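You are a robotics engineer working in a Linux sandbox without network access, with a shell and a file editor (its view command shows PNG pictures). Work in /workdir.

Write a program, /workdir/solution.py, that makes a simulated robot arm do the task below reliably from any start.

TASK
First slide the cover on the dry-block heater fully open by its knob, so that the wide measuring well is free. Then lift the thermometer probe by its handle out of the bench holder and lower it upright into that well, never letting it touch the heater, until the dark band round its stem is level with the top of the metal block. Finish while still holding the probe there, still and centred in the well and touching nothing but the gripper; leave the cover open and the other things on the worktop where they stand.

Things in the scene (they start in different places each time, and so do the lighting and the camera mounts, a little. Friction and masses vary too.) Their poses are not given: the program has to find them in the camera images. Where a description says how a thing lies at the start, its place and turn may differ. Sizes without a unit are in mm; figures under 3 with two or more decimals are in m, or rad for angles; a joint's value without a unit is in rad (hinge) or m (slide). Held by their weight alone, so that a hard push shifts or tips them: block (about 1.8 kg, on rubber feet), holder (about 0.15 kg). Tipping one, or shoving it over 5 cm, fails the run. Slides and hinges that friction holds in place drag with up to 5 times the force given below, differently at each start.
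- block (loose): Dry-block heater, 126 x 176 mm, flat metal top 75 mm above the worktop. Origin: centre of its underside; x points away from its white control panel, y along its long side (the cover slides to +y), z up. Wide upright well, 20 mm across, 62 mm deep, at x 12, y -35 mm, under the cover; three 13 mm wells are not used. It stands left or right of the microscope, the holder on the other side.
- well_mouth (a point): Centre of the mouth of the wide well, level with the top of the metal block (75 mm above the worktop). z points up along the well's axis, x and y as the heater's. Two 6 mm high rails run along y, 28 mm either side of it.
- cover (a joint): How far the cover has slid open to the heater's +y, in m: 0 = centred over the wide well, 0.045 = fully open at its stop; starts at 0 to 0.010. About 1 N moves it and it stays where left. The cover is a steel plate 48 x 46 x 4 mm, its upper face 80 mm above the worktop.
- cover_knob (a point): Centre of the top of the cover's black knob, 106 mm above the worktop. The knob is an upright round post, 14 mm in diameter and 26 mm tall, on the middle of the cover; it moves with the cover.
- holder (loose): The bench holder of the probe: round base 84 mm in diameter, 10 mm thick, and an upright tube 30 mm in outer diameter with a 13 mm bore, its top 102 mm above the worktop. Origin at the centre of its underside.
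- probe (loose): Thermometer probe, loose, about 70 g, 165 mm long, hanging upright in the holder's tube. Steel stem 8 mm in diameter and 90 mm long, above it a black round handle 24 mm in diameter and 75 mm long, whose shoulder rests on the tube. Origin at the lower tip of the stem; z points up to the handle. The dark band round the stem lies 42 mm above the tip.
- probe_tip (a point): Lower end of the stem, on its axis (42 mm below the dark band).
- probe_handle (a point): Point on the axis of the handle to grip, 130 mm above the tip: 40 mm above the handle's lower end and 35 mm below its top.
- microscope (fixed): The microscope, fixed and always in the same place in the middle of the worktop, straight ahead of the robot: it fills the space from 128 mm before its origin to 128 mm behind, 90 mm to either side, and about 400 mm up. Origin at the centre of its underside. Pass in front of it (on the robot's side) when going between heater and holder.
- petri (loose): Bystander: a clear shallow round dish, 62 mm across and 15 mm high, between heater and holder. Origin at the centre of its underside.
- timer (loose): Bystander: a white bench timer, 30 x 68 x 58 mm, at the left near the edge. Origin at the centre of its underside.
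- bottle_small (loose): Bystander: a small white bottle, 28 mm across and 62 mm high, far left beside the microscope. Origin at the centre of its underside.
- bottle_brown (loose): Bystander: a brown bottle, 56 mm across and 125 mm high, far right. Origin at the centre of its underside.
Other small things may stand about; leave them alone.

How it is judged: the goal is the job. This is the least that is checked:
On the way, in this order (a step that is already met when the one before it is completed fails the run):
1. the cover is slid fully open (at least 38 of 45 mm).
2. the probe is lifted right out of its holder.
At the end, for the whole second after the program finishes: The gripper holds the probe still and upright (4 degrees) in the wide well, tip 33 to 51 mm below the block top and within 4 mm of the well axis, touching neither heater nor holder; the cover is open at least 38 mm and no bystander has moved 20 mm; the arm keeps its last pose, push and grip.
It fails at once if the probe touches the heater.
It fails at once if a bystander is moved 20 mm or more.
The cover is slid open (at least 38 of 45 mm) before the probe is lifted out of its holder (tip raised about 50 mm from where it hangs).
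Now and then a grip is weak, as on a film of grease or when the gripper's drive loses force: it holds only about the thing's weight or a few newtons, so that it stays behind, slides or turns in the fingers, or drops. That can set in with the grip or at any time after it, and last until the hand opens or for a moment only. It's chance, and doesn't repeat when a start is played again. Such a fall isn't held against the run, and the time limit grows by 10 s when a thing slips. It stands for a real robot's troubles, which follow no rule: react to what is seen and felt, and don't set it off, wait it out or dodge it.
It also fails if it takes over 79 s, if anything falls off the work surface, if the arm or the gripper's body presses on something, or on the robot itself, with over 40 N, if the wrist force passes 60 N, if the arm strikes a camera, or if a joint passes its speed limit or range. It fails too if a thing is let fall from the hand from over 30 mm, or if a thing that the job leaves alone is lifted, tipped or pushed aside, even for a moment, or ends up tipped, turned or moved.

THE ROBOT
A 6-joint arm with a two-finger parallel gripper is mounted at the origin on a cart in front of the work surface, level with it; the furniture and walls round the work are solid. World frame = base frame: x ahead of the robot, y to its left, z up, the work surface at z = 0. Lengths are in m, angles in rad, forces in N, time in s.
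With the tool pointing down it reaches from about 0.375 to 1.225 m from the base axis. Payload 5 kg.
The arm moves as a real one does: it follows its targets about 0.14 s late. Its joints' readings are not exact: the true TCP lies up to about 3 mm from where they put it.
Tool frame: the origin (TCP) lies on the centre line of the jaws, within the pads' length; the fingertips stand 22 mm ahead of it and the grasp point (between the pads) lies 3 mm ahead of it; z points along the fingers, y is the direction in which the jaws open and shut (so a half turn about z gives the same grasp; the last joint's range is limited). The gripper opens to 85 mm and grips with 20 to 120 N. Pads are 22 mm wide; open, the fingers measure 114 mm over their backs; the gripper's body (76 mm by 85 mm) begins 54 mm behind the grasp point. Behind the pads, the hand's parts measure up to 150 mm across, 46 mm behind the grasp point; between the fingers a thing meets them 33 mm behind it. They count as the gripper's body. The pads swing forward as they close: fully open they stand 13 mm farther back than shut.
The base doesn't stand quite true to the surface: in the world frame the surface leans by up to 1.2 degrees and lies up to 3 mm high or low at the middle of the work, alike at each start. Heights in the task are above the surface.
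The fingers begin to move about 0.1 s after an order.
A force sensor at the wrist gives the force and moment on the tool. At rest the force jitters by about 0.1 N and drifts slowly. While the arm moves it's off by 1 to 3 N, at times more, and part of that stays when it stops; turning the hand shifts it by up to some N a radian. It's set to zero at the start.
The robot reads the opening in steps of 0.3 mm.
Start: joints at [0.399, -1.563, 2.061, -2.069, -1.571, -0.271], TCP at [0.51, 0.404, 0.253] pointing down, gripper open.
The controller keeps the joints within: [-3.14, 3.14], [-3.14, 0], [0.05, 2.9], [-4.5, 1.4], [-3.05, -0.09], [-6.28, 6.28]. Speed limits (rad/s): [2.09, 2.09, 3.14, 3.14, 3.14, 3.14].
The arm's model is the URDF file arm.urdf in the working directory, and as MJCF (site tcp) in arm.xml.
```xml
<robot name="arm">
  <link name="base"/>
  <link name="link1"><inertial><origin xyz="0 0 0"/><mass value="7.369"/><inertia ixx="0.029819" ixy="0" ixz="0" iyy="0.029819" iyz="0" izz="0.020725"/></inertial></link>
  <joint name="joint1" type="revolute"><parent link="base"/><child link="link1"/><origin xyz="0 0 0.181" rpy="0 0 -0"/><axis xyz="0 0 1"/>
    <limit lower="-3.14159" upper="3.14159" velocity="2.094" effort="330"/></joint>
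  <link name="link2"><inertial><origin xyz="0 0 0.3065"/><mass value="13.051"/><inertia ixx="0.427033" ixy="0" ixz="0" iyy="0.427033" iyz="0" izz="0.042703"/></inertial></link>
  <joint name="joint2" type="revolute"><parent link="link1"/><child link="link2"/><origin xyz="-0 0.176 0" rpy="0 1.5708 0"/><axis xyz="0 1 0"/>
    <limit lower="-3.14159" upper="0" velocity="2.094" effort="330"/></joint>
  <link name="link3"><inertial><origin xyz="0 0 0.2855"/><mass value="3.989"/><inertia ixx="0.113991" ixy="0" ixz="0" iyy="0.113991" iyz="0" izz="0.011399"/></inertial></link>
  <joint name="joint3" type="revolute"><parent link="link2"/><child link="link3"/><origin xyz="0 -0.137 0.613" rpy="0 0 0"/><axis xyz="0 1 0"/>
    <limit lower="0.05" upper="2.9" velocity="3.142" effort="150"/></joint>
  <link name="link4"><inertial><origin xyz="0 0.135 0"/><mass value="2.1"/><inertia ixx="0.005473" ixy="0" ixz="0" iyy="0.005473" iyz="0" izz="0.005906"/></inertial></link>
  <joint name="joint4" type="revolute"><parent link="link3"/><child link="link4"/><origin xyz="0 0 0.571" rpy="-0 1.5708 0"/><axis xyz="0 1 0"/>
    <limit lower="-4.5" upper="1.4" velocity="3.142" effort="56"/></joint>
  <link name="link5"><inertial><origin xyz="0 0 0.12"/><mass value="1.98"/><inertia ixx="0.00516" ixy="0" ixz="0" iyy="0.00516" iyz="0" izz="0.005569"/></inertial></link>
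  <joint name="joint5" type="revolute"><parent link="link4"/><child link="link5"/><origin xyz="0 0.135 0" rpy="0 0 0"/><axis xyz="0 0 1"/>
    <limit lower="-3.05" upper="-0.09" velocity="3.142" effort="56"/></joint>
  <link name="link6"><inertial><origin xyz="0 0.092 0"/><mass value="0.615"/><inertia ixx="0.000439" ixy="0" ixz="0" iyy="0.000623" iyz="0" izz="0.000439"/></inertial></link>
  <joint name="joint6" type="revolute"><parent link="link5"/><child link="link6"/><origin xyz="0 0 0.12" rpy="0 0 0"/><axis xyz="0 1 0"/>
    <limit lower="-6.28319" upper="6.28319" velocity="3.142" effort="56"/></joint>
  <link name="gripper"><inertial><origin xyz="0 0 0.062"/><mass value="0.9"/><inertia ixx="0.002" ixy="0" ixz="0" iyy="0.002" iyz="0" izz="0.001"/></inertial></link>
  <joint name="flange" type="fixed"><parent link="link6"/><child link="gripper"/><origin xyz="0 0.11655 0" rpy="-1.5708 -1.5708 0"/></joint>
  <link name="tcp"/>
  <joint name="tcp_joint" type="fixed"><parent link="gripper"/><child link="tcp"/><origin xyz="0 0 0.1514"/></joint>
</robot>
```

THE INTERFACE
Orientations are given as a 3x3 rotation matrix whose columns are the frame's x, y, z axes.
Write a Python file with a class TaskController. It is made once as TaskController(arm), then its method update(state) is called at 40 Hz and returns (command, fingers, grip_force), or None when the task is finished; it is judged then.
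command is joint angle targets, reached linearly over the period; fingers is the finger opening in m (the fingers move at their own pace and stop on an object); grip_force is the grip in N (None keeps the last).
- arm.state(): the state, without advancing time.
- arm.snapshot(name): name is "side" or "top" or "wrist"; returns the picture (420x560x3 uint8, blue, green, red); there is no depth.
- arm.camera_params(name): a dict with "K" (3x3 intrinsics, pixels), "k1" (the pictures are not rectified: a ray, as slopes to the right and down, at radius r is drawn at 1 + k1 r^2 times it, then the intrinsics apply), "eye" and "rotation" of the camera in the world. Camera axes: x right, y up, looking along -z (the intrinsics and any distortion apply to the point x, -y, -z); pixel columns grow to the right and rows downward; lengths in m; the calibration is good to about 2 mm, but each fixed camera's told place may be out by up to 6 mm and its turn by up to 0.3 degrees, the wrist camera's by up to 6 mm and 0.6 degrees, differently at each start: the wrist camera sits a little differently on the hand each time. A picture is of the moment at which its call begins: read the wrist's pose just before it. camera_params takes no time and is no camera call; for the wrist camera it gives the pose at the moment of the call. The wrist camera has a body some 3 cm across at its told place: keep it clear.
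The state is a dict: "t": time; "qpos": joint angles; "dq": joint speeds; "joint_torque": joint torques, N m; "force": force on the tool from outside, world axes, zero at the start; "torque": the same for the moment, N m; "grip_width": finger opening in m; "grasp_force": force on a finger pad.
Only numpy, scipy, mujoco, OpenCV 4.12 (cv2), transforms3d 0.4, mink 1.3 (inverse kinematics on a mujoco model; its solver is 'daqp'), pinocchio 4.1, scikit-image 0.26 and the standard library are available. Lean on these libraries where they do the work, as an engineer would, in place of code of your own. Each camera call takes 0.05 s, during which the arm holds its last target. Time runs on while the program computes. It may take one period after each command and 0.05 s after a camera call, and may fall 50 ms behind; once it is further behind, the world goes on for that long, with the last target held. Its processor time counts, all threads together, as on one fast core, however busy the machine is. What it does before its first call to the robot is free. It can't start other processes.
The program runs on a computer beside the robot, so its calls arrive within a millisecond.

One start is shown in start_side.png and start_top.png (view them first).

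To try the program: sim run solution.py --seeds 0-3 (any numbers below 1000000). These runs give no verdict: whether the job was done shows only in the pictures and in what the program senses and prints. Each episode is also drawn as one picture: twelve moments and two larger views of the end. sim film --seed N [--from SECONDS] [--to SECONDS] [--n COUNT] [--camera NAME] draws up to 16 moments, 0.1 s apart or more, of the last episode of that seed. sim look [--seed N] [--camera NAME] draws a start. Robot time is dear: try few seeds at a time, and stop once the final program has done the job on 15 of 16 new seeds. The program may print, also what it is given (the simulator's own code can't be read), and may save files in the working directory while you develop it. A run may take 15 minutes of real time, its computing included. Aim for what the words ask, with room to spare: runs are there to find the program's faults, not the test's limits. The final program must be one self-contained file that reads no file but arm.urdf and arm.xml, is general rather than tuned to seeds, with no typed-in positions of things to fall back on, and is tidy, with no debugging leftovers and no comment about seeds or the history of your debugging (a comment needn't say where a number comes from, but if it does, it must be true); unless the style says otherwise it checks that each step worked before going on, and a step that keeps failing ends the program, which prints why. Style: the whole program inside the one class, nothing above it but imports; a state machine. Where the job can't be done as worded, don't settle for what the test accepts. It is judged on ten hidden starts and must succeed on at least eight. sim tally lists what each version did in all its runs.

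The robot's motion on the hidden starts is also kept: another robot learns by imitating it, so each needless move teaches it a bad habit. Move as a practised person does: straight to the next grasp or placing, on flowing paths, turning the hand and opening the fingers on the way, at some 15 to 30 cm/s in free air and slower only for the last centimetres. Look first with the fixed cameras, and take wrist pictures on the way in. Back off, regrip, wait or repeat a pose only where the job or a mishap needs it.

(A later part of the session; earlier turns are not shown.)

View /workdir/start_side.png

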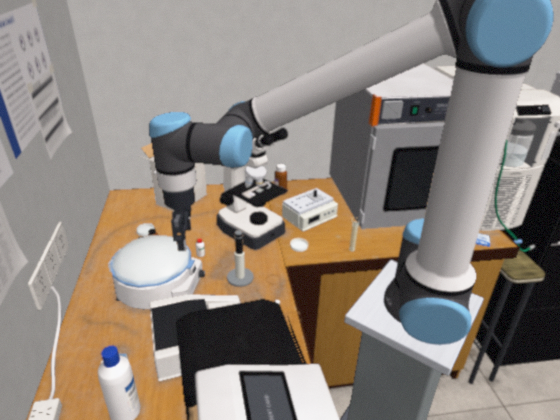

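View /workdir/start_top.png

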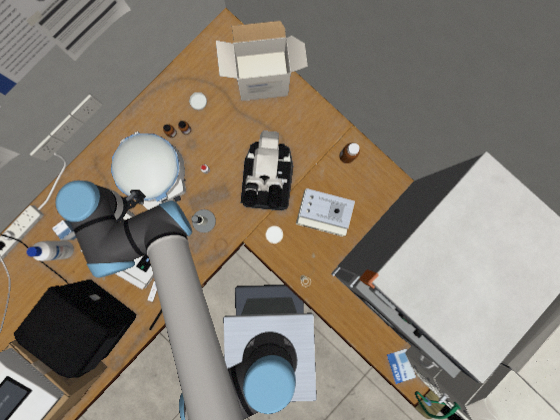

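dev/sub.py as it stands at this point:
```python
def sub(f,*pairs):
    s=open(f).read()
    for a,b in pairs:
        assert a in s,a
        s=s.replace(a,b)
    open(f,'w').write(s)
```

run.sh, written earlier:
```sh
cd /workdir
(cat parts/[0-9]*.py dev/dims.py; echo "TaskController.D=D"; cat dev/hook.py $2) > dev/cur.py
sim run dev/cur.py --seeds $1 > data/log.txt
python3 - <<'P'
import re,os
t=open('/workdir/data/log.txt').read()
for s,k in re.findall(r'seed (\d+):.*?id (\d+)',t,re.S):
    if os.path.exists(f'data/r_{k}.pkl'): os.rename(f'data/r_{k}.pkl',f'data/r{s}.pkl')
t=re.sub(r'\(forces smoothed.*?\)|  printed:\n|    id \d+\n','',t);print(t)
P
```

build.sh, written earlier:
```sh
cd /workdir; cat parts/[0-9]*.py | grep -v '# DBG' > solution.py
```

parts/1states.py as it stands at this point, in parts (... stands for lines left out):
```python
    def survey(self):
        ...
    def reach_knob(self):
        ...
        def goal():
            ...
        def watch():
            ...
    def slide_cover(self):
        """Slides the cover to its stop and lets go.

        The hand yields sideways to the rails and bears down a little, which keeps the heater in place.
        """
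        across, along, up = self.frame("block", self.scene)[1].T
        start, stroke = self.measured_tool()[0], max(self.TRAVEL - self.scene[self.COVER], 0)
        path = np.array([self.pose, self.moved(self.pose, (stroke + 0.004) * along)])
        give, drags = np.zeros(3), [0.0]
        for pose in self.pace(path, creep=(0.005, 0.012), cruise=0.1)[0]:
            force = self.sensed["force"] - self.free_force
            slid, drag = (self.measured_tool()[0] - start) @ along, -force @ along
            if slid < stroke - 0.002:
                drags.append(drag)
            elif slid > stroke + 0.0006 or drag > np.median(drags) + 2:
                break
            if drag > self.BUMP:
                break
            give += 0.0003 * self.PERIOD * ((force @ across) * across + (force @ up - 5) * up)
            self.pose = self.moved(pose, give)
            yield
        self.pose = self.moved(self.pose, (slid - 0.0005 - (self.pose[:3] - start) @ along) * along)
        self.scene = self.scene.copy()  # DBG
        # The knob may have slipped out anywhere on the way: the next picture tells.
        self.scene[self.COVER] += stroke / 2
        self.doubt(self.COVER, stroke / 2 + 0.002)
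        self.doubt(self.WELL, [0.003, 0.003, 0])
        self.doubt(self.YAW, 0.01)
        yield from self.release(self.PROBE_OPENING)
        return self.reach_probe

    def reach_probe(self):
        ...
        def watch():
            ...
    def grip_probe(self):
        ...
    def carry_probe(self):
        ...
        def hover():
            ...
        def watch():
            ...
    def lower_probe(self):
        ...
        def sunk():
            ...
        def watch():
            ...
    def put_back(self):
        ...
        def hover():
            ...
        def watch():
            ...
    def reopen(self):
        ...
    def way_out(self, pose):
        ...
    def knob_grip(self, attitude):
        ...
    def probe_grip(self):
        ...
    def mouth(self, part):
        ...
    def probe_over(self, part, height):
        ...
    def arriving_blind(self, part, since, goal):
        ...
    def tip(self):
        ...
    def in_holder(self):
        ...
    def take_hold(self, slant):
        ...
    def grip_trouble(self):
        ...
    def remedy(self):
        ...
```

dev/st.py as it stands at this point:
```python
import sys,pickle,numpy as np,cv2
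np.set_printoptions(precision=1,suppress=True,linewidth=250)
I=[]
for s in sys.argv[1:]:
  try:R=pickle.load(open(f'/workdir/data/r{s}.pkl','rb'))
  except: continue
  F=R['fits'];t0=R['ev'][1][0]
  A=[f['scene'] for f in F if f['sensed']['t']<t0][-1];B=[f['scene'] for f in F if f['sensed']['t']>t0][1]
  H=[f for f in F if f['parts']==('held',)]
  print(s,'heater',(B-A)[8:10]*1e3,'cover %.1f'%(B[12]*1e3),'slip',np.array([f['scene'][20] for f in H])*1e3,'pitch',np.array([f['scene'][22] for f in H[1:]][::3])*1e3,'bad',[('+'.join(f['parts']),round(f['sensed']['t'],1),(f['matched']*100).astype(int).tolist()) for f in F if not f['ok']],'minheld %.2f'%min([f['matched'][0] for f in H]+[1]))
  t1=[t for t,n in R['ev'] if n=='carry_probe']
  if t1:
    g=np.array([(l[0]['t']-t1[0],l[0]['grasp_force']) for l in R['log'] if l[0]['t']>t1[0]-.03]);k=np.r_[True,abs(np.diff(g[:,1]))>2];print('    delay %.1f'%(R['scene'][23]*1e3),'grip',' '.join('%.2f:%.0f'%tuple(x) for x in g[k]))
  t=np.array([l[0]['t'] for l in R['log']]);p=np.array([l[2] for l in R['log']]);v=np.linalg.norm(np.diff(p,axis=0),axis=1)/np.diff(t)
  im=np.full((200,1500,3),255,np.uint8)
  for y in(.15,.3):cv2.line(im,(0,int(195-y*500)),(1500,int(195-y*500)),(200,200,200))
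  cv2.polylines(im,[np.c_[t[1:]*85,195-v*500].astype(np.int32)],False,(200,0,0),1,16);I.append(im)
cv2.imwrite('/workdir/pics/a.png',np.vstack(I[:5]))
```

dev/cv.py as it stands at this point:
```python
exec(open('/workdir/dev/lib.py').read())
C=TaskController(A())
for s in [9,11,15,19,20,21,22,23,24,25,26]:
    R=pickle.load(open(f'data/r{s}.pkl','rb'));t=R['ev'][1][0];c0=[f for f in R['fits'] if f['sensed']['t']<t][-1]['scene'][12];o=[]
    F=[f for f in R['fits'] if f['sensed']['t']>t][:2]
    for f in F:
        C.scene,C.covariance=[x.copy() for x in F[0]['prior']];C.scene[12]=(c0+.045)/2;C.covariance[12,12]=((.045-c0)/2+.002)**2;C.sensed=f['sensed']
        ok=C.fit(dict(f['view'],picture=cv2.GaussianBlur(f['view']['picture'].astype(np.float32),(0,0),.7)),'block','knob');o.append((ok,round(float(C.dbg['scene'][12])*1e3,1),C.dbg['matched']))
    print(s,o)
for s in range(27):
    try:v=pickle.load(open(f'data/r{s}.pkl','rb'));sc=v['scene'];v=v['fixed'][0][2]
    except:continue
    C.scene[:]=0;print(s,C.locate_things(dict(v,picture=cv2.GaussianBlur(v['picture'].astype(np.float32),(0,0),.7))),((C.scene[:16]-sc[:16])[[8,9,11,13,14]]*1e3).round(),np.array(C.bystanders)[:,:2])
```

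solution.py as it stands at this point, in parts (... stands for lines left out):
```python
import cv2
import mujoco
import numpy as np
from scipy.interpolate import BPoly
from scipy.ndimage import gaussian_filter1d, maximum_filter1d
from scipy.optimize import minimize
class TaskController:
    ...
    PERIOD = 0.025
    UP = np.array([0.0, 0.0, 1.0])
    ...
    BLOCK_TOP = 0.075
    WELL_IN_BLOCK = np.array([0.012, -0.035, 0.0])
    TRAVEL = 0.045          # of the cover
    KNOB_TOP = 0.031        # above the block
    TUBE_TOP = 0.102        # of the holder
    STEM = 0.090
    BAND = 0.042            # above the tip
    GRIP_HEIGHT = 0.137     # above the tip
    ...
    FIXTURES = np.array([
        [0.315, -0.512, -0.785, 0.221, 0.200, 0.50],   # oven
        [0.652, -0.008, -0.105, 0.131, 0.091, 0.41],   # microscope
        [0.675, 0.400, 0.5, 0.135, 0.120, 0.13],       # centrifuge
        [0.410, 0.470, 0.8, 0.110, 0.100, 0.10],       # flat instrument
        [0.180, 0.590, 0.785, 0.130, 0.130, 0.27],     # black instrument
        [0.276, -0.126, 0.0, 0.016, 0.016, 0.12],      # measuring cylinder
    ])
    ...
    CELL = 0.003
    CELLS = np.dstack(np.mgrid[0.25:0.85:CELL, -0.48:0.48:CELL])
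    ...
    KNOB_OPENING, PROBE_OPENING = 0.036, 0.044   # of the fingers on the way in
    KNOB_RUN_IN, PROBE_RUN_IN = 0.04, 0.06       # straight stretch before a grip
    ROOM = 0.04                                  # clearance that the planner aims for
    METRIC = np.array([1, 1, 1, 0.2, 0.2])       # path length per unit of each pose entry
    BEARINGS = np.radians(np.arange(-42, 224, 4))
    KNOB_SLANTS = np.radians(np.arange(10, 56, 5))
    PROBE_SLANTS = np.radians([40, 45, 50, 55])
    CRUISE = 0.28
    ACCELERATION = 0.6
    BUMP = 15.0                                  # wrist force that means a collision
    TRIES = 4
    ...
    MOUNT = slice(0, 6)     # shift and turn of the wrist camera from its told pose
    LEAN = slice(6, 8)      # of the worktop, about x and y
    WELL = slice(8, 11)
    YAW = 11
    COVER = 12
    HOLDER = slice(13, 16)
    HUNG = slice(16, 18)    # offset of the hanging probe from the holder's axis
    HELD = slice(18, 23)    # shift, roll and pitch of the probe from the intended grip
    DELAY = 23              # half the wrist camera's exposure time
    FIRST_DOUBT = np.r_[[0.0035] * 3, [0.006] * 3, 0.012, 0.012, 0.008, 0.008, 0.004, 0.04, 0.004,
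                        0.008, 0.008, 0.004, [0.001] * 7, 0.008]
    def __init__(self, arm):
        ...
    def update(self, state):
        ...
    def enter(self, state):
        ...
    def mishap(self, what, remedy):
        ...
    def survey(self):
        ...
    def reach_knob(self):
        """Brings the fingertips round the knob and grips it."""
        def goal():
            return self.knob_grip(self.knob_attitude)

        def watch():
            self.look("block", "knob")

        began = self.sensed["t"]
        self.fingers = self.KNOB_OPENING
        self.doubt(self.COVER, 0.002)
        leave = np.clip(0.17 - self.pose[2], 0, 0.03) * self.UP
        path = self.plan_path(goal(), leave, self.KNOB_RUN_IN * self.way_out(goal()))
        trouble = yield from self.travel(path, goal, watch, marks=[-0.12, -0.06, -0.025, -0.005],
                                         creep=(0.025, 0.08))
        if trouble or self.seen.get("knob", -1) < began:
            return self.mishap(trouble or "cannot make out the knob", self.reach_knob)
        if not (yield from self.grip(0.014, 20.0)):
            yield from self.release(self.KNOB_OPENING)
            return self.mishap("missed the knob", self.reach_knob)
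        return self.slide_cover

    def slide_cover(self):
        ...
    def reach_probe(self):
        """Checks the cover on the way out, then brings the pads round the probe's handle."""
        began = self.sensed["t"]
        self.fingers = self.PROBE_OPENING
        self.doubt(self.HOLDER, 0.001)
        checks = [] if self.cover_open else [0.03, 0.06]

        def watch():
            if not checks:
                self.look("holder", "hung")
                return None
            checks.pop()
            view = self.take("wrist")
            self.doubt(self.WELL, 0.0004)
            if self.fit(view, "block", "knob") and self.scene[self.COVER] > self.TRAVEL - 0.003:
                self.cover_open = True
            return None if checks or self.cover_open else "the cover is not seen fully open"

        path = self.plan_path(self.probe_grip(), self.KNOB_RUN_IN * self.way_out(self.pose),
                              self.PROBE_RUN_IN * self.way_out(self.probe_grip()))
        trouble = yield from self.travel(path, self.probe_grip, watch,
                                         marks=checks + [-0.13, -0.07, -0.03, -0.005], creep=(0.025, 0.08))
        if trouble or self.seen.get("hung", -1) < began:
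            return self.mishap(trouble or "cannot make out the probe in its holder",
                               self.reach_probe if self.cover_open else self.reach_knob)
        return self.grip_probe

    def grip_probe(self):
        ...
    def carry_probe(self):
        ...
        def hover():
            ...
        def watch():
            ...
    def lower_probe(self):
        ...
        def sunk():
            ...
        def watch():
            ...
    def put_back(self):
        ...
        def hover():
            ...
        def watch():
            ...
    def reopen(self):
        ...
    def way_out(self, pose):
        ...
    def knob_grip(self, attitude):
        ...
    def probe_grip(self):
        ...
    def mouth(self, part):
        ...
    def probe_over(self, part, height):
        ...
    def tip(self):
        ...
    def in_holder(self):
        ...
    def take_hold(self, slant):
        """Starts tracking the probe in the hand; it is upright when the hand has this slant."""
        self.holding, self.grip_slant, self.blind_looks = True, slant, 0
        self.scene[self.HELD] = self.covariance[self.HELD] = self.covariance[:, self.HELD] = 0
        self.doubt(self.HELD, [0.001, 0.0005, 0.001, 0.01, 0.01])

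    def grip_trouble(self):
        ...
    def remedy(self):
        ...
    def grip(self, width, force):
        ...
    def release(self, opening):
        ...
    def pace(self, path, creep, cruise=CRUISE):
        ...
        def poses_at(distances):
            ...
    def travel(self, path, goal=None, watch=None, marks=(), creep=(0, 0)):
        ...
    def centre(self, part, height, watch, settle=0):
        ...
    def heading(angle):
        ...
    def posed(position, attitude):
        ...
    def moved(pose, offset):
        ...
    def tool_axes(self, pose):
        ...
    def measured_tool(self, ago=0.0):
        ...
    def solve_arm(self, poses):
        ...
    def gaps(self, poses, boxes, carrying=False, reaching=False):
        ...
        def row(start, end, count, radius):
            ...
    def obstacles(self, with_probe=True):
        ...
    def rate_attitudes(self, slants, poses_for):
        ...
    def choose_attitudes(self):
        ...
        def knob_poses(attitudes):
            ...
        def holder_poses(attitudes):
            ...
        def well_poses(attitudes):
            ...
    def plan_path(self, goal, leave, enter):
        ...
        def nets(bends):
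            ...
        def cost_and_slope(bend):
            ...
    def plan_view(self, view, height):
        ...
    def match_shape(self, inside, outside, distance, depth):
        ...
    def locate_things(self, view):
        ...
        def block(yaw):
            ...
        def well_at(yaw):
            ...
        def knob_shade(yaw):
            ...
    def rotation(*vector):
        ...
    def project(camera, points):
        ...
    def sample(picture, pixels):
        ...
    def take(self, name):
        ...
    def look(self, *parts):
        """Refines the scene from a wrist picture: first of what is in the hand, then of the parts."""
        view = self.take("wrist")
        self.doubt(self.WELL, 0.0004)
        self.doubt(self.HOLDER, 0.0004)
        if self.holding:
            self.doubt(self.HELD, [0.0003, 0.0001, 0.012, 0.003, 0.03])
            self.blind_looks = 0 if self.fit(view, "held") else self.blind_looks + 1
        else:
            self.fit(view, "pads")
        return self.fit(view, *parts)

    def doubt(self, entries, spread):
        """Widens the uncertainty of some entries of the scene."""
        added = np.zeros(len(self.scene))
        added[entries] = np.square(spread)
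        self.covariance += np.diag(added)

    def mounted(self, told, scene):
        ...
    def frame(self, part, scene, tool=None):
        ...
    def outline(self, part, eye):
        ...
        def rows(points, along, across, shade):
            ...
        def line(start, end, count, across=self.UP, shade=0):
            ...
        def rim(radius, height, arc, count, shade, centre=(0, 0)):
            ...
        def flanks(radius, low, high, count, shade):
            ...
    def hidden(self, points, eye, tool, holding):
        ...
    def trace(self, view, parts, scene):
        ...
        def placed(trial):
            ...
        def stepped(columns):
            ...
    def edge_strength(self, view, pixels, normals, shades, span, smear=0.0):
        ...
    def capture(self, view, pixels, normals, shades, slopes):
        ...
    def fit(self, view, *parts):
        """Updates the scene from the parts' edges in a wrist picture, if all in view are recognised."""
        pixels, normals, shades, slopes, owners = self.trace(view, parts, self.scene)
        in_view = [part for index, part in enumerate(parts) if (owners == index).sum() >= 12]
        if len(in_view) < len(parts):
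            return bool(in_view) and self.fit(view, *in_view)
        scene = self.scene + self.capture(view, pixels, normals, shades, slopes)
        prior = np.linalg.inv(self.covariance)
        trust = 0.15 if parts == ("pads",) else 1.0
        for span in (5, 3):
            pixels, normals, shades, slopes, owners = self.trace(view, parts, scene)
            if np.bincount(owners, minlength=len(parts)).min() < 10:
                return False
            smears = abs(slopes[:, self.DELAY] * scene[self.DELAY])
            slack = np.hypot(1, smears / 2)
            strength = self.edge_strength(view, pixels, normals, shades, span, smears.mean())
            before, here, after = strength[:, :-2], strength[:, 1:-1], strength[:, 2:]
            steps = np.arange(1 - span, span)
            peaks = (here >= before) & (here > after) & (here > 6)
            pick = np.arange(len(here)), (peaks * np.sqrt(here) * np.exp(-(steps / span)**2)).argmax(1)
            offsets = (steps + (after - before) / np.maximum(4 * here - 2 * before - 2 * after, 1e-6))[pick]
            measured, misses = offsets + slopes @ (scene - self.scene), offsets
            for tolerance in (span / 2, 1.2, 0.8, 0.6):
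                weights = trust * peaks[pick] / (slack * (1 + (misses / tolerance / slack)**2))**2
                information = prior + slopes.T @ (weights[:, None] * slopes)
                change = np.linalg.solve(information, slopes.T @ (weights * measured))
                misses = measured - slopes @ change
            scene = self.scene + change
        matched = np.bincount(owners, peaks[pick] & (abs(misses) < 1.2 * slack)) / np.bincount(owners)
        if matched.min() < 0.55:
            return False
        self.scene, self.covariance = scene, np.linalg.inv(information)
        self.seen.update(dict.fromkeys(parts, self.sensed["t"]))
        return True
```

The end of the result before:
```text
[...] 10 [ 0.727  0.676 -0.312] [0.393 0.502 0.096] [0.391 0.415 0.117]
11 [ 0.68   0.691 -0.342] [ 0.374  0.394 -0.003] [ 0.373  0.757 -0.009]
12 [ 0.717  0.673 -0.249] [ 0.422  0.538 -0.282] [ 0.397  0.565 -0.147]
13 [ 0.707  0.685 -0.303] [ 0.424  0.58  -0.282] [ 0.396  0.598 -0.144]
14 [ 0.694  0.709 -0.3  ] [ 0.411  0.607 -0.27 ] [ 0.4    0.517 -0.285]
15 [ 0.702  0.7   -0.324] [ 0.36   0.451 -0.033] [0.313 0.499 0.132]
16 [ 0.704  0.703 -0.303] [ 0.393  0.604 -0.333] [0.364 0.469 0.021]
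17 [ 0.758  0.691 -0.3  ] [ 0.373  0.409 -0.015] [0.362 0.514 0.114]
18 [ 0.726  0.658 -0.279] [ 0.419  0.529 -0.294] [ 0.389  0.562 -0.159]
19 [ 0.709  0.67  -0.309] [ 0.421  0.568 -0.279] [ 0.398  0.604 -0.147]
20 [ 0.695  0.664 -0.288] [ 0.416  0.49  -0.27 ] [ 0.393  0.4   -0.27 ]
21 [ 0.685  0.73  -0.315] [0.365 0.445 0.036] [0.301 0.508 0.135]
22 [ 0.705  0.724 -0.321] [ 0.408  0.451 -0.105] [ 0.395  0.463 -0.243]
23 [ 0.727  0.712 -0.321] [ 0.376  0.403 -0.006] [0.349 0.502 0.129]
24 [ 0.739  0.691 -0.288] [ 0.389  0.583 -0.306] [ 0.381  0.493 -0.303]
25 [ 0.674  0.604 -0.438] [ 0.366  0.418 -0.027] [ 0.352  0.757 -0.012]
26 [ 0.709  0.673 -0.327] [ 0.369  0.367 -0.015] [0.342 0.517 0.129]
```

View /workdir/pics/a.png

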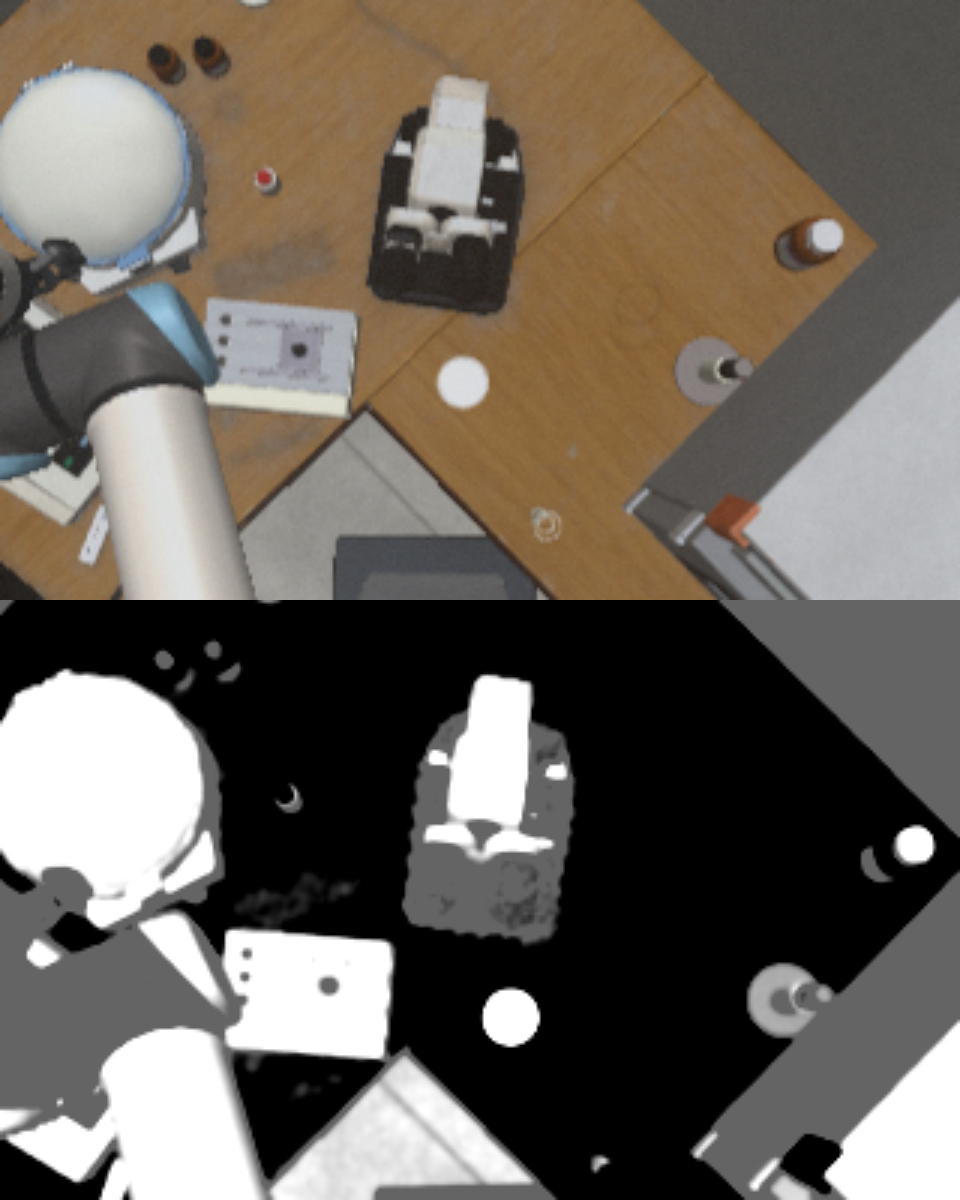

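```bash
cd /workdir; python3 - <<'E'
import sys;sys.path.insert(0,'dev')
from sub import sub
sub('parts/1states.py',("""        self.scene = self.scene.copy()  # DBG
        # The knob may have slipped out anywhere on the way: the next picture tells.
        self.scene[self.COVER] += stroke / 2
        self.doubt(self.COVER, stroke / 2 + 0.002)
""","""        self.assume(self.COVER, min(self.scene[self.COVER] + slid, self.TRAVEL), 0.004)
"""),("""            view = self.take("wrist")
            self.doubt(self.WELL, 0.0004)
            if self.fit(view, "block", "knob") and self.scene[self.COVER] > self.TRAVEL - 0.003:
                self.cover_open = True
""","""            if self.find_cover():
                self.cover_open = self.scene[self.COVER] > self.TRAVEL - 0.003
"""),("[0.03, 0.06]","[0.04, 0.075]"),
("""        self.scene[self.HELD] = self.covariance[self.HELD] = self.covariance[:, self.HELD] = 0
        self.doubt(self.HELD, [""","""        self.assume(self.HELD, 0, ["""),
("""            self.look("block", "knob")
            return "cannot""","""            if self.slide_cover in self.visits:
                self.find_cover()
            else:
                self.look("block", "knob")
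            return "cannot"""),("        self.doubt(self.COVER, 0.002)\n",""))
sub('parts/5fine.py',('''    def doubt(self''','''    def find_cover(self):
        """Looks for the knob all along its track, as it may have slipped out of the fingers."""
        view = self.take("wrist")
        self.doubt(self.WELL, 0.0004)
        if not self.fit(view, "block"):
            return False
        best = prior = 0, self.scene, self.covariance
        for opening in np.linspace(self.TRAVEL, 0, 7):
            _, self.scene, self.covariance = prior
            self.assume(self.COVER, opening, 0.004)
            share = self.fit(view, "knob")
            if share > best[0]:
                best = share, self.scene, self.covariance
            if share > 0.8:
                break
        share, self.scene, self.covariance = best
        return share > 0

    def assume(self, entries, value, spread):
        """Replaces what is known of some entries of the scene."""
        self.scene, self.covariance = self.scene.copy(), self.covariance.copy()
        self.scene[entries] = value
        self.covariance[entries] = self.covariance[:, entries] = 0
        self.doubt(entries, spread)

    def doubt(self'''),('''if all in view are recognised."""''','''if all in view are recognised.

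        Returns the least share of a part's outline that was matched, or 0 if it is too small.
        """'''),("return bool(in_view) and self.fit(view, *in_view)","return self.fit(view, *in_view) if in_view else 0"),("< 10:\n                return False","< 10:\n                return 0"),("0.55:\n            return False","0.55:\n            return 0"),("]))\n        return True","]))\n        return matched.min()"))
sub('dev/st.py',("if f['sensed']['t']>t0][1]","if f['sensed']['t']>t0 and f['parts']==('pads',)][0]"))
E
cat > dev/cv.py <<'E'
exec(open('/workdir/dev/lib.py').read())
C=TaskController(A())
for s in [9,11,15,19,20,21,22,23,24,25,26]:
    R=pickle.load(open(f'data/r{s}.pkl','rb'));t=R['ev'][1][0];o=[]
    F=[f for f in R['fits'] if f['sensed']['t']>t][:2];C.scene,C.covariance=[x.copy() for x in F[0]['prior']]
    for f in F:
        C.sensed=f['sensed'];C.take=lambda n:dict(f['view'],picture=cv2.GaussianBlur(f['view']['picture'].astype(np.float32),(0,0),.7))
        o.append((bool(C.find_cover()),round(float(C.scene[12])*1e3,1)))
    print(s,o)
E
python3 dev/cv.py; bash dev/run.sh 21,26 dev/inj.py; bash dev/build.sh; cat solution.py; awk 'length>110' solution.py
```

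```text
9 [(True, 44.8), (True, 44.9)]
11 [(True, 44.7), (True, 44.3)]
15 [(True, 44.7), (True, 45.0)]
19 [(True, 45.1), (True, 45.2)]
20 [(True, 45.0), (True, 45.0)]
21 [(False, 45.0), (True, 15.1)]
22 [(True, 45.0), (True, 45.0)]
23 [(True, 45.1), (True, 45.1)]
24 [(True, 30.3), (True, 30.3)]
25 [(True, 45.1), (True, 45.1)]
26 [(True, 44.4), (True, 43.3)]
seed 21: ran (25.17 s, 0.15 s of it while the program computed)
  peaks : {'wrist_N': 8.88, 'joint_speed': 0.53}
    3.8 s: the cover is not seen fully open; reach_knob
    9.9 s: the probe slipped 15 mm and 0 degrees; put_back
    15.1 s: injected; put_back
    Done: tip 41.9 mm deep, 0.9 mm from the well's centre
    [(0.0, 'reach_knob'), (2.35, 'slide_cover'), (3.25, 'reach_probe'), (3.83, 'reach_knob'), (5.2, 'slide_cover'), (6.05, 'reach_probe'), (9.2, 'grip_probe'), (9.53, 'carry_probe'), (9.9, 'put_back'), (11.15, 'grip_probe'), (11.47, 'carry_probe'), (14.38, 'lower_probe'), (15.1, 'put_back'), (19.3, 'grip_probe'), (19.62, 'carry_probe'), (22.52, 'lower_probe'), (23.82, None)] [ 15.  74.  40. 142. 142.]
seed 26: ran (26.16 s, 0.18 s of it while the program computed)
  peaks : {'wrist_N': 8.06, 'joint_speed': 0.59}
    4.0 s: the cover is not seen fully open; reach_knob
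    10.2 s: the probe slipped 13 mm and -0 degrees; put_back
    16.0 s: injected; put_back
    Done: tip 41.9 mm deep, 0.6 mm from the well's centre
    [(0.0, 'reach_knob'), (2.53, 'slide_cover'), (3.43, 'reach_probe'), (4.03, 'reach_knob'), (5.63, 'slide_cover'), (6.48, 'reach_probe'), (9.48, 'grip_probe'), (9.81, 'carry_probe'), (10.18, 'put_back'), (11.43, 'grip_probe'), (11.76, 'carry_probe'), (14.68, 'lower_probe'), (16.01, 'put_back'), (20.26, 'grip_probe'), (20.58, 'carry_probe'), (23.48, 'lower_probe'), (24.81, None)] [ 30.  94.  40. 146. 146.]
seed 21 drawn, picture: /workdir/pics/film_70_21.png
seed 26 drawn, picture: /workdir/pics/film_70_26.png
2 run

import cv2
import mujoco
import numpy as np
from scipy.interpolate import BPoly
from scipy.ndimage import gaussian_filter1d, maximum_filter1d
from scipy.optimize import minimize


class TaskController:
    """Opens the heater's cover, then holds the thermometer probe in the wide well.

    A state machine: each state is a generator that yields once per control period and
    returns the next state. The top camera finds the things roughly; wrist pictures
    taken on the way in refine them, by fitting their outlines in a Kalman filter.

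    A hand pose is (x, y, z, slant, bearing): the TCP, how far the hand leans from the
    vertical, and the direction it leans to. The jaws stay level and the camera is on the
    low side. Leaning keeps the wrist clear of the oven and shows the camera the stem.
    """

    PERIOD = 0.025
    UP = np.array([0.0, 0.0, 1.0])

    # Sizes of the things.
    BLOCK_TOP = 0.075
    WELL_IN_BLOCK = np.array([0.012, -0.035, 0.0])
    TRAVEL = 0.045          # of the cover
    KNOB_TOP = 0.031        # above the block
    TUBE_TOP = 0.102        # of the holder
    STEM = 0.090
    BAND = 0.042            # above the tip
    GRIP_HEIGHT = 0.137     # above the tip

    # Keep-out boxes round the fixed equipment: x, y, turn, half length, half width, top.
    FIXTURES = np.array([
        [0.315, -0.512, -0.785, 0.221, 0.200, 0.50],   # oven
        [0.652, -0.008, -0.105, 0.131, 0.091, 0.41],   # microscope
        [0.675, 0.400, 0.5, 0.135, 0.120, 0.13],       # centrifuge
        [0.410, 0.470, 0.8, 0.110, 0.100, 0.10],       # flat instrument
        [0.180, 0.590, 0.785, 0.130, 0.130, 0.27],     # black instrument
        [0.276, -0.126, 0.0, 0.016, 0.016, 0.12],      # measuring cylinder
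    ])

    # The grid on which the top camera's picture is searched.
    CELL = 0.003
    CELLS = np.dstack(np.mgrid[0.25:0.85:CELL, -0.48:0.48:CELL])

    # Motion.
    KNOB_OPENING, PROBE_OPENING = 0.036, 0.044   # of the fingers on the way in
    KNOB_RUN_IN, PROBE_RUN_IN = 0.04, 0.06       # straight stretch before a grip
    ROOM = 0.04                                  # clearance that the planner aims for
    METRIC = np.array([1, 1, 1, 0.2, 0.2])       # path length per unit of each pose entry
    BEARINGS = np.radians(np.arange(-42, 224, 4))
    KNOB_SLANTS = np.radians(np.arange(10, 56, 5))
    PROBE_SLANTS = np.radians([40, 45, 50, 55])
    CRUISE = 0.28
    ACCELERATION = 0.6
    BUMP = 15.0                                  # wrist force that means a collision
    TRIES = 4

    # Layout of the estimated scene.
    MOUNT = slice(0, 6)     # shift and turn of the wrist camera from its told pose
    LEAN = slice(6, 8)      # of the worktop, about x and y
    WELL = slice(8, 11)
    YAW = 11
    COVER = 12
    HOLDER = slice(13, 16)
    HUNG = slice(16, 18)    # offset of the hanging probe from the holder's axis
    HELD = slice(18, 23)    # shift, roll and pitch of the probe from the intended grip
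    DELAY = 23              # half the wrist camera's exposure time
    FIRST_DOUBT = np.r_[[0.0035] * 3, [0.006] * 3, 0.012, 0.012, 0.008, 0.008, 0.004, 0.04, 0.004,
                        0.008, 0.008, 0.004, [0.001] * 7, 0.008]

    def __init__(self, arm):
        cv2.setNumThreads(1)
        self.arm = arm
        self.model = mujoco.MjModel.from_xml_path("arm.xml")
        self.data = mujoco.MjData(self.model)
        self.scene = np.zeros(len(self.FIRST_DOUBT))
        self.covariance = np.diag(self.FIRST_DOUBT**2)
        self.bystanders = []
        self.knob_attitude = self.holder_attitude = self.well_attitude = None
        self.grip_slant = 0.0
        self.holding = self.cover_open = False
        self.seen = {}          # when each part was last recognised
        self.blind_looks = 0    # pictures in a row that did not show the held probe
        self.sensed = arm.state()
        position, axes = self.measured_tool()
        self.pose = np.r_[position, 0.0, np.arctan2(axes[1, 0], axes[0, 0])]
        self.fingers, self.grip_force = self.sensed["grip_width"], 20.0
        self.free_force = self.sensed["force"]
        self.visits = {}
        self.state = self.enter(self.survey)

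    def update(self, state):
        """Runs the state machine for one period."""
        self.sensed = state
        if self.holding and state["grasp_force"] < 0.6 * self.grip_force:
            self.grip_force = 120.0  # the grip has gone weak
        while self.state:
            try:
                next(self.state)
                return self.solve_arm(self.pose[None])[0][0], self.fingers, self.grip_force
            except StopIteration as ended:
                self.state = self.enter(ended.value)
        return None

    def enter(self, state):
        """Starts a state, unless there is none or it has been tried too often."""
        if state is None:
            return None
        self.visits[state] = self.visits.get(state, 0) + 1
        if self.visits[state] > self.TRIES:
            return self.mishap(f"{state.__name__} has been tried {self.TRIES} times", None)
        return state()

    def mishap(self, what, remedy):
        """Prints what went wrong and returns the state that deals with it."""
        print(f"{self.sensed['t']:.1f} s: {what}; {remedy.__name__ if remedy else 'giving up'}")
        return remedy

    # ----------------------------------------------------------------------- states

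    def survey(self):
        """Finds heater and holder from above and decides how to hold the hand at each."""
        missing = self.locate_things(self.take("top"))
        if missing:
            yield
            return self.mishap(f"cannot see the {missing}", self.survey)
        if not self.choose_attitudes():
            return self.mishap("there is no room for the arm at the heater or the holder", None)
        return self.reach_knob

    def reach_knob(self):
        """Brings the fingertips round the knob and grips it."""
        def goal():
            return self.knob_grip(self.knob_attitude)

        def watch():
            if self.slide_cover in self.visits:
                self.find_cover()
            else:
                self.look("block", "knob")
            return "cannot make out the knob" if self.arriving_blind("knob", began, goal()) else None

        began = self.sensed["t"]
        self.fingers = self.KNOB_OPENING
        leave = np.clip(0.17 - self.pose[2], 0, 0.03) * self.UP
        path = self.plan_path(goal(), leave, self.KNOB_RUN_IN * self.way_out(goal()))
        trouble = yield from self.travel(path, goal, watch, marks=[-0.12, -0.06, -0.025, -0.005],
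                                         creep=(0.025, 0.08))
        if trouble:
            return self.mishap(trouble, self.reach_knob)
        if not (yield from self.grip(0.014, 20.0)):
            yield from self.release(self.KNOB_OPENING)
            return self.mishap("missed the knob", self.reach_knob)
        return self.slide_cover

    def slide_cover(self):
        """Slides the cover to its stop and lets go.

        The hand yields sideways to the rails and bears down a little, which keeps the heater in place.
        """
        across, along, up = self.frame("block", self.scene)[1].T
        start, stroke = self.measured_tool()[0], max(self.TRAVEL - self.scene[self.COVER], 0)
        path = np.array([self.pose, self.moved(self.pose, (stroke + 0.004) * along)])
        give, drags = np.zeros(3), [0.0]
        for pose in self.pace(path, creep=(0.005, 0.012), cruise=0.1)[0]:
            force = self.sensed["force"] - self.free_force
            slid, drag = (self.measured_tool()[0] - start) @ along, -force @ along
            if slid < stroke - 0.002:
                drags.append(drag)
            elif slid > stroke + 0.0006 or drag > np.median(drags) + 2:
                break
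            if drag > self.BUMP:
                break
            give += 0.0003 * self.PERIOD * ((force @ across) * across + (force @ up - 5) * up)
            self.pose = self.moved(pose, give)
            yield
        self.pose = self.moved(self.pose, (slid - 0.0005 - (self.pose[:3] - start) @ along) * along)
        self.assume(self.COVER, min(self.scene[self.COVER] + slid, self.TRAVEL), 0.004)
        self.doubt(self.WELL, [0.003, 0.003, 0])
        self.doubt(self.YAW, 0.01)
        yield from self.release(self.PROBE_OPENING)
        return self.reach_probe

    def reach_probe(self):
        """Checks the cover on the way out, then brings the pads round the probe's handle."""
        began = self.sensed["t"]
        self.fingers = self.PROBE_OPENING
        self.doubt(self.HOLDER, 0.001)
        checks = [] if self.cover_open else [0.04, 0.075]

        def watch():
            if not checks:
                self.look("holder", "hung")
                blind = self.arriving_blind("hung", began, self.probe_grip())
                return "cannot make out the probe in its holder" if blind else None
            checks.pop()
            if self.find_cover():
                self.cover_open = self.scene[self.COVER] > self.TRAVEL - 0.003
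            return None if checks or self.cover_open else "the cover is not seen fully open"

        path = self.plan_path(self.probe_grip(), self.KNOB_RUN_IN * self.way_out(self.pose),
                              self.PROBE_RUN_IN * self.way_out(self.probe_grip()))
        trouble = yield from self.travel(path, self.probe_grip, watch,
                                         marks=checks + [-0.13, -0.07, -0.03, -0.005], creep=(0.025, 0.08))
        if trouble:
            return self.mishap(trouble, self.reach_probe if self.cover_open else self.reach_knob)
        return self.grip_probe

    def grip_probe(self):
        """Closes the fingers on the handle of the hanging probe."""
        if not (yield from self.grip(0.024, 60.0)):
            yield from self.release(self.PROBE_OPENING)
            return self.mishap("missed the handle", self.reach_probe)
        self.take_hold(self.holder_attitude[0])
        return self.carry_probe

    def carry_probe(self):
        """Lifts the probe out of the holder and carries it to just above the well."""
        def hover():
            return self.probe_over("well", 0.012)

        def watch():
            self.look("block", "knob", "well")
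            return self.grip_trouble()

        self.doubt(self.WELL, 0.0015)
        rise = max(self.TUBE_TOP + 0.02 + self.scene[self.HOLDER][2] - self.tip()[2], 0.01)
        path = self.plan_path(hover(), rise * self.UP, 0.04 * self.UP)
        trouble = yield from self.travel(path, hover, watch, marks=[0.035, 0.11, -0.2, -0.06, -0.02],
                                         creep=(0.025, 0.08))
        return self.mishap(trouble, self.remedy()) if trouble else self.lower_probe

    def lower_probe(self):
        """Centres the tip over the well, then lowers it until the band is level with the block."""
        def sunk():
            return self.probe_over("well", -self.BAND)

        def watch():
            self.look("block", "knob", "well")
            return self.grip_trouble()

        trouble = yield from self.centre("well", 0.012, watch)
        trouble = trouble or (yield from self.travel(np.array([self.pose, sunk()]), sunk, watch,
                                                     marks=[0.012, 0.035], creep=(1, 0.06)))
        trouble = trouble or (yield from self.centre("well", -self.BAND, watch, settle=8))
        if trouble:
            return self.mishap(trouble, self.remedy())
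        x, y, z = self.tip() - self.scene[self.WELL]
        print(f"Done: tip {-z * 1000:.1f} mm deep, {np.hypot(x, y) * 1000:.1f} mm from the well's centre")
        return None

    def put_back(self):
        """Hangs the probe in its holder again, so that it can be gripped afresh."""
        def hover():
            return self.probe_over("holder", 0.012)

        def watch():
            self.look("holder")

        trouble = None
        if not self.in_holder():
            rise = max(self.scene[self.WELL][2] + 0.05 - self.tip()[2], 0)
            path = self.plan_path(hover(), rise * self.UP, 0.015 * self.UP)
            self.doubt(self.HOLDER, 0.001)
            trouble = yield from self.travel(path, hover, watch, marks=[-0.06], creep=(0.02, 0.08))
            trouble = trouble or (yield from self.centre("holder", 0.012, watch))
        seated = self.probe_over("holder", 0.001 - self.STEM)
        trouble = trouble or (yield from self.travel(np.array([self.pose, seated]), creep=(0.02, 0.06)))
        if trouble and not (self.holding and self.in_holder()):
            return self.mishap(trouble, self.remedy())
        yield from self.release(self.PROBE_OPENING)
        self.doubt(self.HUNG, 0.001)
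        if not self.look("holder", "hung"):
            return self.mishap("cannot make out the probe in its holder", self.reach_probe)
        trouble = yield from self.travel(np.array([self.pose, self.probe_grip()]), creep=(1, 0.08))
        return self.mishap(trouble, self.reach_probe) if trouble else self.grip_probe

    def reopen(self):
< truncated lines 311-762 >
...self.arm.state()
        camera = self.arm.camera_params(name)
        picture = self.arm.snapshot(name)
        tool, earlier = self.measured_tool(), self.measured_tool(ago=0.01)
        turn = earlier[1] @ tool[1].T
        shift = earlier[0] + turn @ (camera["eye"] - tool[0]) - camera["eye"]
        wake = (np.array([shift, cv2.Rodrigues(turn)[0].ravel()]) @ camera["rotation"]).ravel() / 0.01
        return {"camera": {**camera, "wake": wake}, "tool": tool,
                "picture": cv2.GaussianBlur(picture.astype(np.float32), (0, 0), 0.7)}

    def look(self, *parts):
        """Refines the scene from a wrist picture: first of what is in the hand, then of the parts."""
        view = self.take("wrist")
        self.doubt(self.WELL, 0.0004)
        self.doubt(self.HOLDER, 0.0004)
        if self.holding:
            self.doubt(self.HELD, [0.0003, 0.0001, 0.012, 0.003, 0.03])
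            self.blind_looks = 0 if self.fit(view, "held") else self.blind_looks + 1
        else:
            self.fit(view, "pads")
        return self.fit(view, *parts)

    def find_cover(self):
        """Looks for the knob all along its track, as it may have slipped out of the fingers."""
        view = self.take("wrist")
        self.doubt(self.WELL, 0.0004)
        if not self.fit(view, "block"):
            return False
        best = prior = 0, self.scene, self.covariance
        for opening in np.linspace(self.TRAVEL, 0, 7):
            _, self.scene, self.covariance = prior
            self.assume(self.COVER, opening, 0.004)
            share = self.fit(view, "knob")
            if share > best[0]:
                best = share, self.scene, self.covariance
            if share > 0.8:
                break
        share, self.scene, self.covariance = best
        return share > 0

    def assume(self, entries, value, spread):
        """Replaces what is known of some entries of the scene."""
        self.scene, self.covariance = self.scene.copy(), self.covariance.copy()
        self.scene[entries] = value
        self.covariance[entries] = self.covariance[:, entries] = 0
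        self.doubt(entries, spread)

    def doubt(self, entries, spread):
        """Widens the uncertainty of some entries of the scene."""
        added = np.zeros(len(self.scene))
        added[entries] = np.square(spread)
        self.covariance += np.diag(added)

    def mounted(self, told, scene):
        """The wrist camera, corrected for how it sits on the hand and for its exposure time."""
        mount = scene[self.MOUNT] + scene[self.DELAY] * told["wake"]
        return {**told, "eye": told["eye"] + told["rotation"] @ mount[:3],
                "rotation": told["rotation"] @ self.rotation(*mount[3:])}

    def frame(self, part, scene, tool=None):
        """Origin and axes of a part; tool is the TCP's position and rotation.

        The probe is the part "hung" in its holder and "held" in the hand.
        """
        if part == "pads":
            return tool
        if part == "held":
            held = scene[self.HELD]
            upright = tool[1] @ np.diag([1, -1, -1]) @ self.rotation(0, -self.grip_slant, 0)
            axes = upright @ self.rotation(*held[3:], 0)
            return tool[0] + upright @ held[:3] - self.GRIP_HEIGHT * axes[:, 2], axes
        axes = self.rotation(*scene[self.LEAN], 0)
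        if part == "holder":
            return scene[self.HOLDER], axes
        if part == "hung":
            return scene[self.HOLDER] + axes @ [*scene[self.HUNG], self.TUBE_TOP - self.STEM], axes
        axes = axes @ self.rotation(0, 0, scene[self.YAW])
        return scene[self.WELL] + (part == "knob") * scene[self.COVER] * axes[:, 1], axes

    def outline(self, part, eye):
        """Points on a part's edges as seen from eye, all in the part's own frame.

        Each row holds the point, the edge's direction, a direction across the edge, and
        whether the picture gets brighter (1), darker (-1) or either (0) that way.
        """
        def rows(points, along, across, shade):
            return np.c_[points, np.broadcast_to(along, points.shape),
                         np.broadcast_to(across, points.shape), np.full(len(points), shade)]

        def line(start, end, count, across=self.UP, shade=0):
            along = np.subtract(end, start)
            return rows(np.linspace(start, end, count + 2)[1:-1], along / np.linalg.norm(along),
                        across, shade)

        def rim(radius, height, arc, count, shade, centre=(0, 0)):
            middle, half, rise = {"near": (0, 1.2, -1), "far": (np.pi, 1.4, 1), "all": (0, np.pi, 0)}[arc]
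            angles = (np.arctan2(eye[1] - centre[1], eye[0] - centre[0]) + middle
                      + half * np.linspace(-1, 1, 2 * count + 1)[1::2])
            out = self.heading(angles)
            return rows(radius * out + [*centre, height], self.heading(angles + np.pi / 2),
                        out + rise * self.UP, shade)

        def flanks(radius, low, high, count, shade):
            graze = np.arccos(min(radius / np.hypot(eye[0], eye[1]), 1))
            return np.vstack([line(radius * out + low * self.UP, radius * out + high * self.UP,
                                   count, out, shade)
                              for out in self.heading(np.arctan2(eye[1], eye[0]) + [-graze, graze])])

        # Sizes as they appear in pictures, with the chamfers and facets.
        if part == "pads":
            half = self.sensed["grip_width"] / 2 - 0.0003
            end = np.sqrt(0.05715**2 - (half - 0.0046)**2) - 0.0368  # the pads swing on links
            edges = []
            for side in (-1, 1):
                corner, out = np.array([0.011, side * half, end]), np.array([0, side, 0])
                skyline = [-0.022, 0, 0] if side * eye[1] < half else [0, 0, -0.03]
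                edges += [line(corner, corner + 0.007 * out, 4),
                          line(corner, corner + skyline, 5, -out, 1),
                          line(corner + 0.002 * out, corner + 0.002 * out - [0, 0, 0.035], 5, out, 1)]
        elif part == "block":
            corners = [[-0.046, -0.05, 0], [0.05, -0.05, 0], [0.05, 0.12, 0], [-0.046, 0.12, 0]]
            edges = [line(corners[k - 1], corners[k], 12, out, -int((eye - corners[k]) @ out > 0))
                     for k, out in enumerate(self.heading(np.pi / 2 * np.arange(2, 6)))]
            edges += [rim(0.0065, -0.001, "all", 10, 1, (x, 0.097)) for x in (-0.022, 0.002, 0.026)]
            for rail in (-0.0285, 0.0285):
                if abs(eye[0] - rail) > 0.04:
                    side = np.sign(eye[0] - rail)
                    x = rail + 0.0027 * side
                    edges.append(line([x, -0.028, 0.0053], [x, 0.066, 0.0053], 8, [side, 0, 0], -1))
        elif part == "well":
            edges = [rim(0.010, -0.001, "all", 48, 1)]
        elif part == "knob":
            edges = [rim(0.0079, 0.0052, "near", 10, 1), flanks(0.0069, 0.013, 0.029, 8, 1),
                     rim(0.0066, 0.0288, "far", 8, 1)]
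        elif part == "holder":
            base = rim(0.0411, 0.0092, "far", 16, 0)  # its middle is behind the tube
            edges = [rim(0.0411, 0.0012, "near", 16, 0), base[:5], base[-5:],
                     flanks(0.0148, 0.03, 0.1, 12, 0), rim(0.0148, 0.1019, "near", 6, -1)]
        else:
            edges = [rim(0.0117, 0.0917, "near", 12, 1),  # shoulder, then the handle's grey ring
                     rim(0.0117, 0.1498, "near", 8, -1), rim(0.0117, 0.1542, "near", 8, 1)]
            if part == "hung":
                edges += [flanks(0.0117, 0.1, 0.148, 10, 1), rim(0.0099, 0.1647, "far", 8, 0)]
            else:
                edges += [flanks(0.0117, 0.093, 0.118, 8, 1), flanks(0.004, 0.003, 0.08, 10, 0),
                          rim(0.0039, 0.0404, "near", 6, 1), rim(0.0039, 0.0437, "near", 6, -1),
                          rim(0.0035, 0.0008, "near", 5, 0)]
        return np.vstack(edges)

    def hidden(self, points, eye, tool, holding):
        """Which world points lie behind the hand or the probe in it."""
        local, start = (points - tool[0]) @ tool[1], (eye - tool[0]) @ tool[1]
        rays = local - start
        behind = rays[:, 0] * (0.035 - start[2]) < -start[0] * rays[:, 2]
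        if holding:
            tip, axes = self.frame("held", self.scene, tool)
            start, rays = (eye - tip) @ axes, (points - eye) @ axes
            nearest = start - rays * (rays[:, :2] @ start[:2] / (rays[:, :2]**2).sum(1))[:, None]
            radius = np.where(nearest[:, 2] > self.STEM - 0.012, 0.014, 0.0055)
            behind |= (nearest[:, 2] > -0.007) & (np.hypot(nearest[:, 0], nearest[:, 1]) < radius)
        return behind

    def trace(self, view, parts, scene):
        """Where the parts' visible edges fall in a wrist picture.

        Returns the pixels, their normals, their shades, how far each moves along its normal
        per unit of each scene entry, and the index of each one's part.
        """
        in_hand = parts[0] in ("pads", "held")
        told = {**view["camera"], "wake": 0} if in_hand else view["camera"]
        tool, camera = view["tool"], self.mounted(told, scene)
        frames = [self.frame(part, scene, tool) for part in parts]
        edges = [self.outline(part, (camera["eye"] - origin) @ axes)
                 for part, (origin, axes) in zip(parts, frames)]
        owners = np.repeat(np.arange(len(parts)), [len(edge) for edge in edges])

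        def placed(trial):
            moved = [self.frame(part, trial, tool) for part in parts]
            return np.vstack([origin + edge[:, :3] @ axes.T for edge, (origin, axes) in zip(edges, moved)])

        def stepped(columns):
            ways = np.vstack([edge[:, columns] @ axes.T for edge, (_, axes) in zip(edges, frames)])
            return self.project(camera, points + 1e-4 * ways) - pixels

        points = placed(scene)
        pixels = self.project(camera, points)
        normals = stepped(slice(3, 6))[:, ::-1] * [1, -1]
        normals /= np.linalg.norm(normals, axis=1, keepdims=True) + 1e-12
        normals[(normals * stepped(slice(6, 9))).sum(1) < 0] *= -1
        slopes = np.stack([((self.project(self.mounted(told, trial), placed(trial)) - pixels)
                            * normals).sum(1) / 1e-5 for trial in scene + 1e-5 * np.eye(len(scene))], 1)
        shown = ((pixels > 4) & (pixels < np.array(view["picture"].shape[1::-1]) - 5)).all(1)
        if parts == ("held",):
            for part in ("well", "holder"):
                x, y, z = (points - self.mouth(part)[0]).T
                shown &= (z > 0) | (np.hypot(x, y) > 0.015)
        elif not in_hand:
            shown &= np.linalg.norm(points - camera["eye"], axis=1) < 0.42
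            shown &= ~self.hidden(points, camera["eye"], tool, self.holding)
        return [values[shown] for values in (pixels, normals, np.vstack(edges)[:, 9], slopes, owners)]

    def edge_strength(self, view, pixels, normals, shades, span, smear=0.0):
        """Contrast at each whole pixel from -span to span along the normals."""
        steps = np.arange(-span - 5, span + 6)[:, None]
        colours = self.sample(view["picture"], pixels[:, None] + steps * normals[:, None])
        colours = gaussian_filter1d(colours, np.clip(smear / 2, 0.1, 2), axis=1)[:, 4:-4]
        change = colours[:, 2:] - colours[:, :-2]
        return np.where(shades[:, None] == 0, np.sqrt((change**2).mean(2)),
                        np.maximum(shades[:, None] * change.mean(2), 0))

    def capture(self, view, pixels, normals, shades, slopes):
        """The likely change of the scene that lays an outline best on the picture's edges."""
        span, random = 70, np.random.default_rng(0)
        strength = self.edge_strength(view, pixels, normals, shades, span)
        strength = strength**2 / (strength**2 + 15**2)
        root = np.linalg.cholesky(self.covariance)
        _, _, modes = np.linalg.svd(slopes @ root, full_matrices=False)
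        root = root @ modes[:7].T
        moves = (slopes @ root).T
        best = np.zeros((1, 7))
        spread = np.sqrt((moves**2).mean(1))
        for step, blur in ((np.inf, 7), (3, 5), (1.5, 3), (0.7, 2)):
            trials = (best[np.arange(1000) % len(best)]
                      + random.normal(size=(1000, 7)) * np.minimum(step / (spread + 1e-9), 1))
            trials[:len(best)] = best
            columns = np.clip(np.rint(trials @ moves).astype(int) + span, 0, 2 * span)
            support = maximum_filter1d(strength, blur, 1)[np.arange(len(pixels)), columns].sum(1)
            best = trials[np.argsort(0.3 * (trials**2).sum(1) - support)[:20]]
        return root @ best[0]

    def fit(self, view, *parts):
        """Updates the scene from the parts' edges in a wrist picture, if all in view are recognised.

        Returns the least share of a part's outline that was matched, or 0 if it is too small.
        """
        pixels, normals, shades, slopes, owners = self.trace(view, parts, self.scene)
        in_view = [part for index, part in enumerate(parts) if (owners == index).sum() >= 12]
        if len(in_view) < len(parts):
            return self.fit(view, *in_view) if in_view else 0
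        scene = self.scene + self.capture(view, pixels, normals, shades, slopes)
        prior = np.linalg.inv(self.covariance)
        trust = 0.15 if parts == ("pads",) else 1.0
        for span in (5, 3):
            pixels, normals, shades, slopes, owners = self.trace(view, parts, scene)
            if np.bincount(owners, minlength=len(parts)).min() < 10:
                return 0
            smears = abs(slopes[:, self.DELAY] * scene[self.DELAY])
            slack = np.hypot(1, smears / 2)
            strength = self.edge_strength(view, pixels, normals, shades, span, smears.mean())
            before, here, after = strength[:, :-2], strength[:, 1:-1], strength[:, 2:]
            steps = np.arange(1 - span, span)
            peaks = (here >= before) & (here > after) & (here > 6)
            pick = np.arange(len(here)), (peaks * np.sqrt(here) * np.exp(-(steps / span)**2)).argmax(1)
            offsets = (steps + (after - before) / np.maximum(4 * here - 2 * before - 2 * after, 1e-6))[pick]
            measured, misses = offsets + slopes @ (scene - self.scene), offsets
            for tolerance in (span / 2, 1.2, 0.8, 0.6):
                weights = trust * peaks[pick] / (slack * (1 + (misses / tolerance / slack)**2))**2
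                information = prior + slopes.T @ (weights[:, None] * slopes)
                change = np.linalg.solve(information, slopes.T @ (weights * measured))
                misses = measured - slopes @ change
            scene = self.scene + change
        matched = np.bincount(owners, peaks[pick] & (abs(misses) < 1.2 * slack)) / np.bincount(owners)
        if matched.min() < 0.55:
            return 0
        self.scene, self.covariance = scene, np.linalg.inv(information)
        self.seen.update(dict.fromkeys(parts, self.sensed["t"]))
        return matched.min()
```

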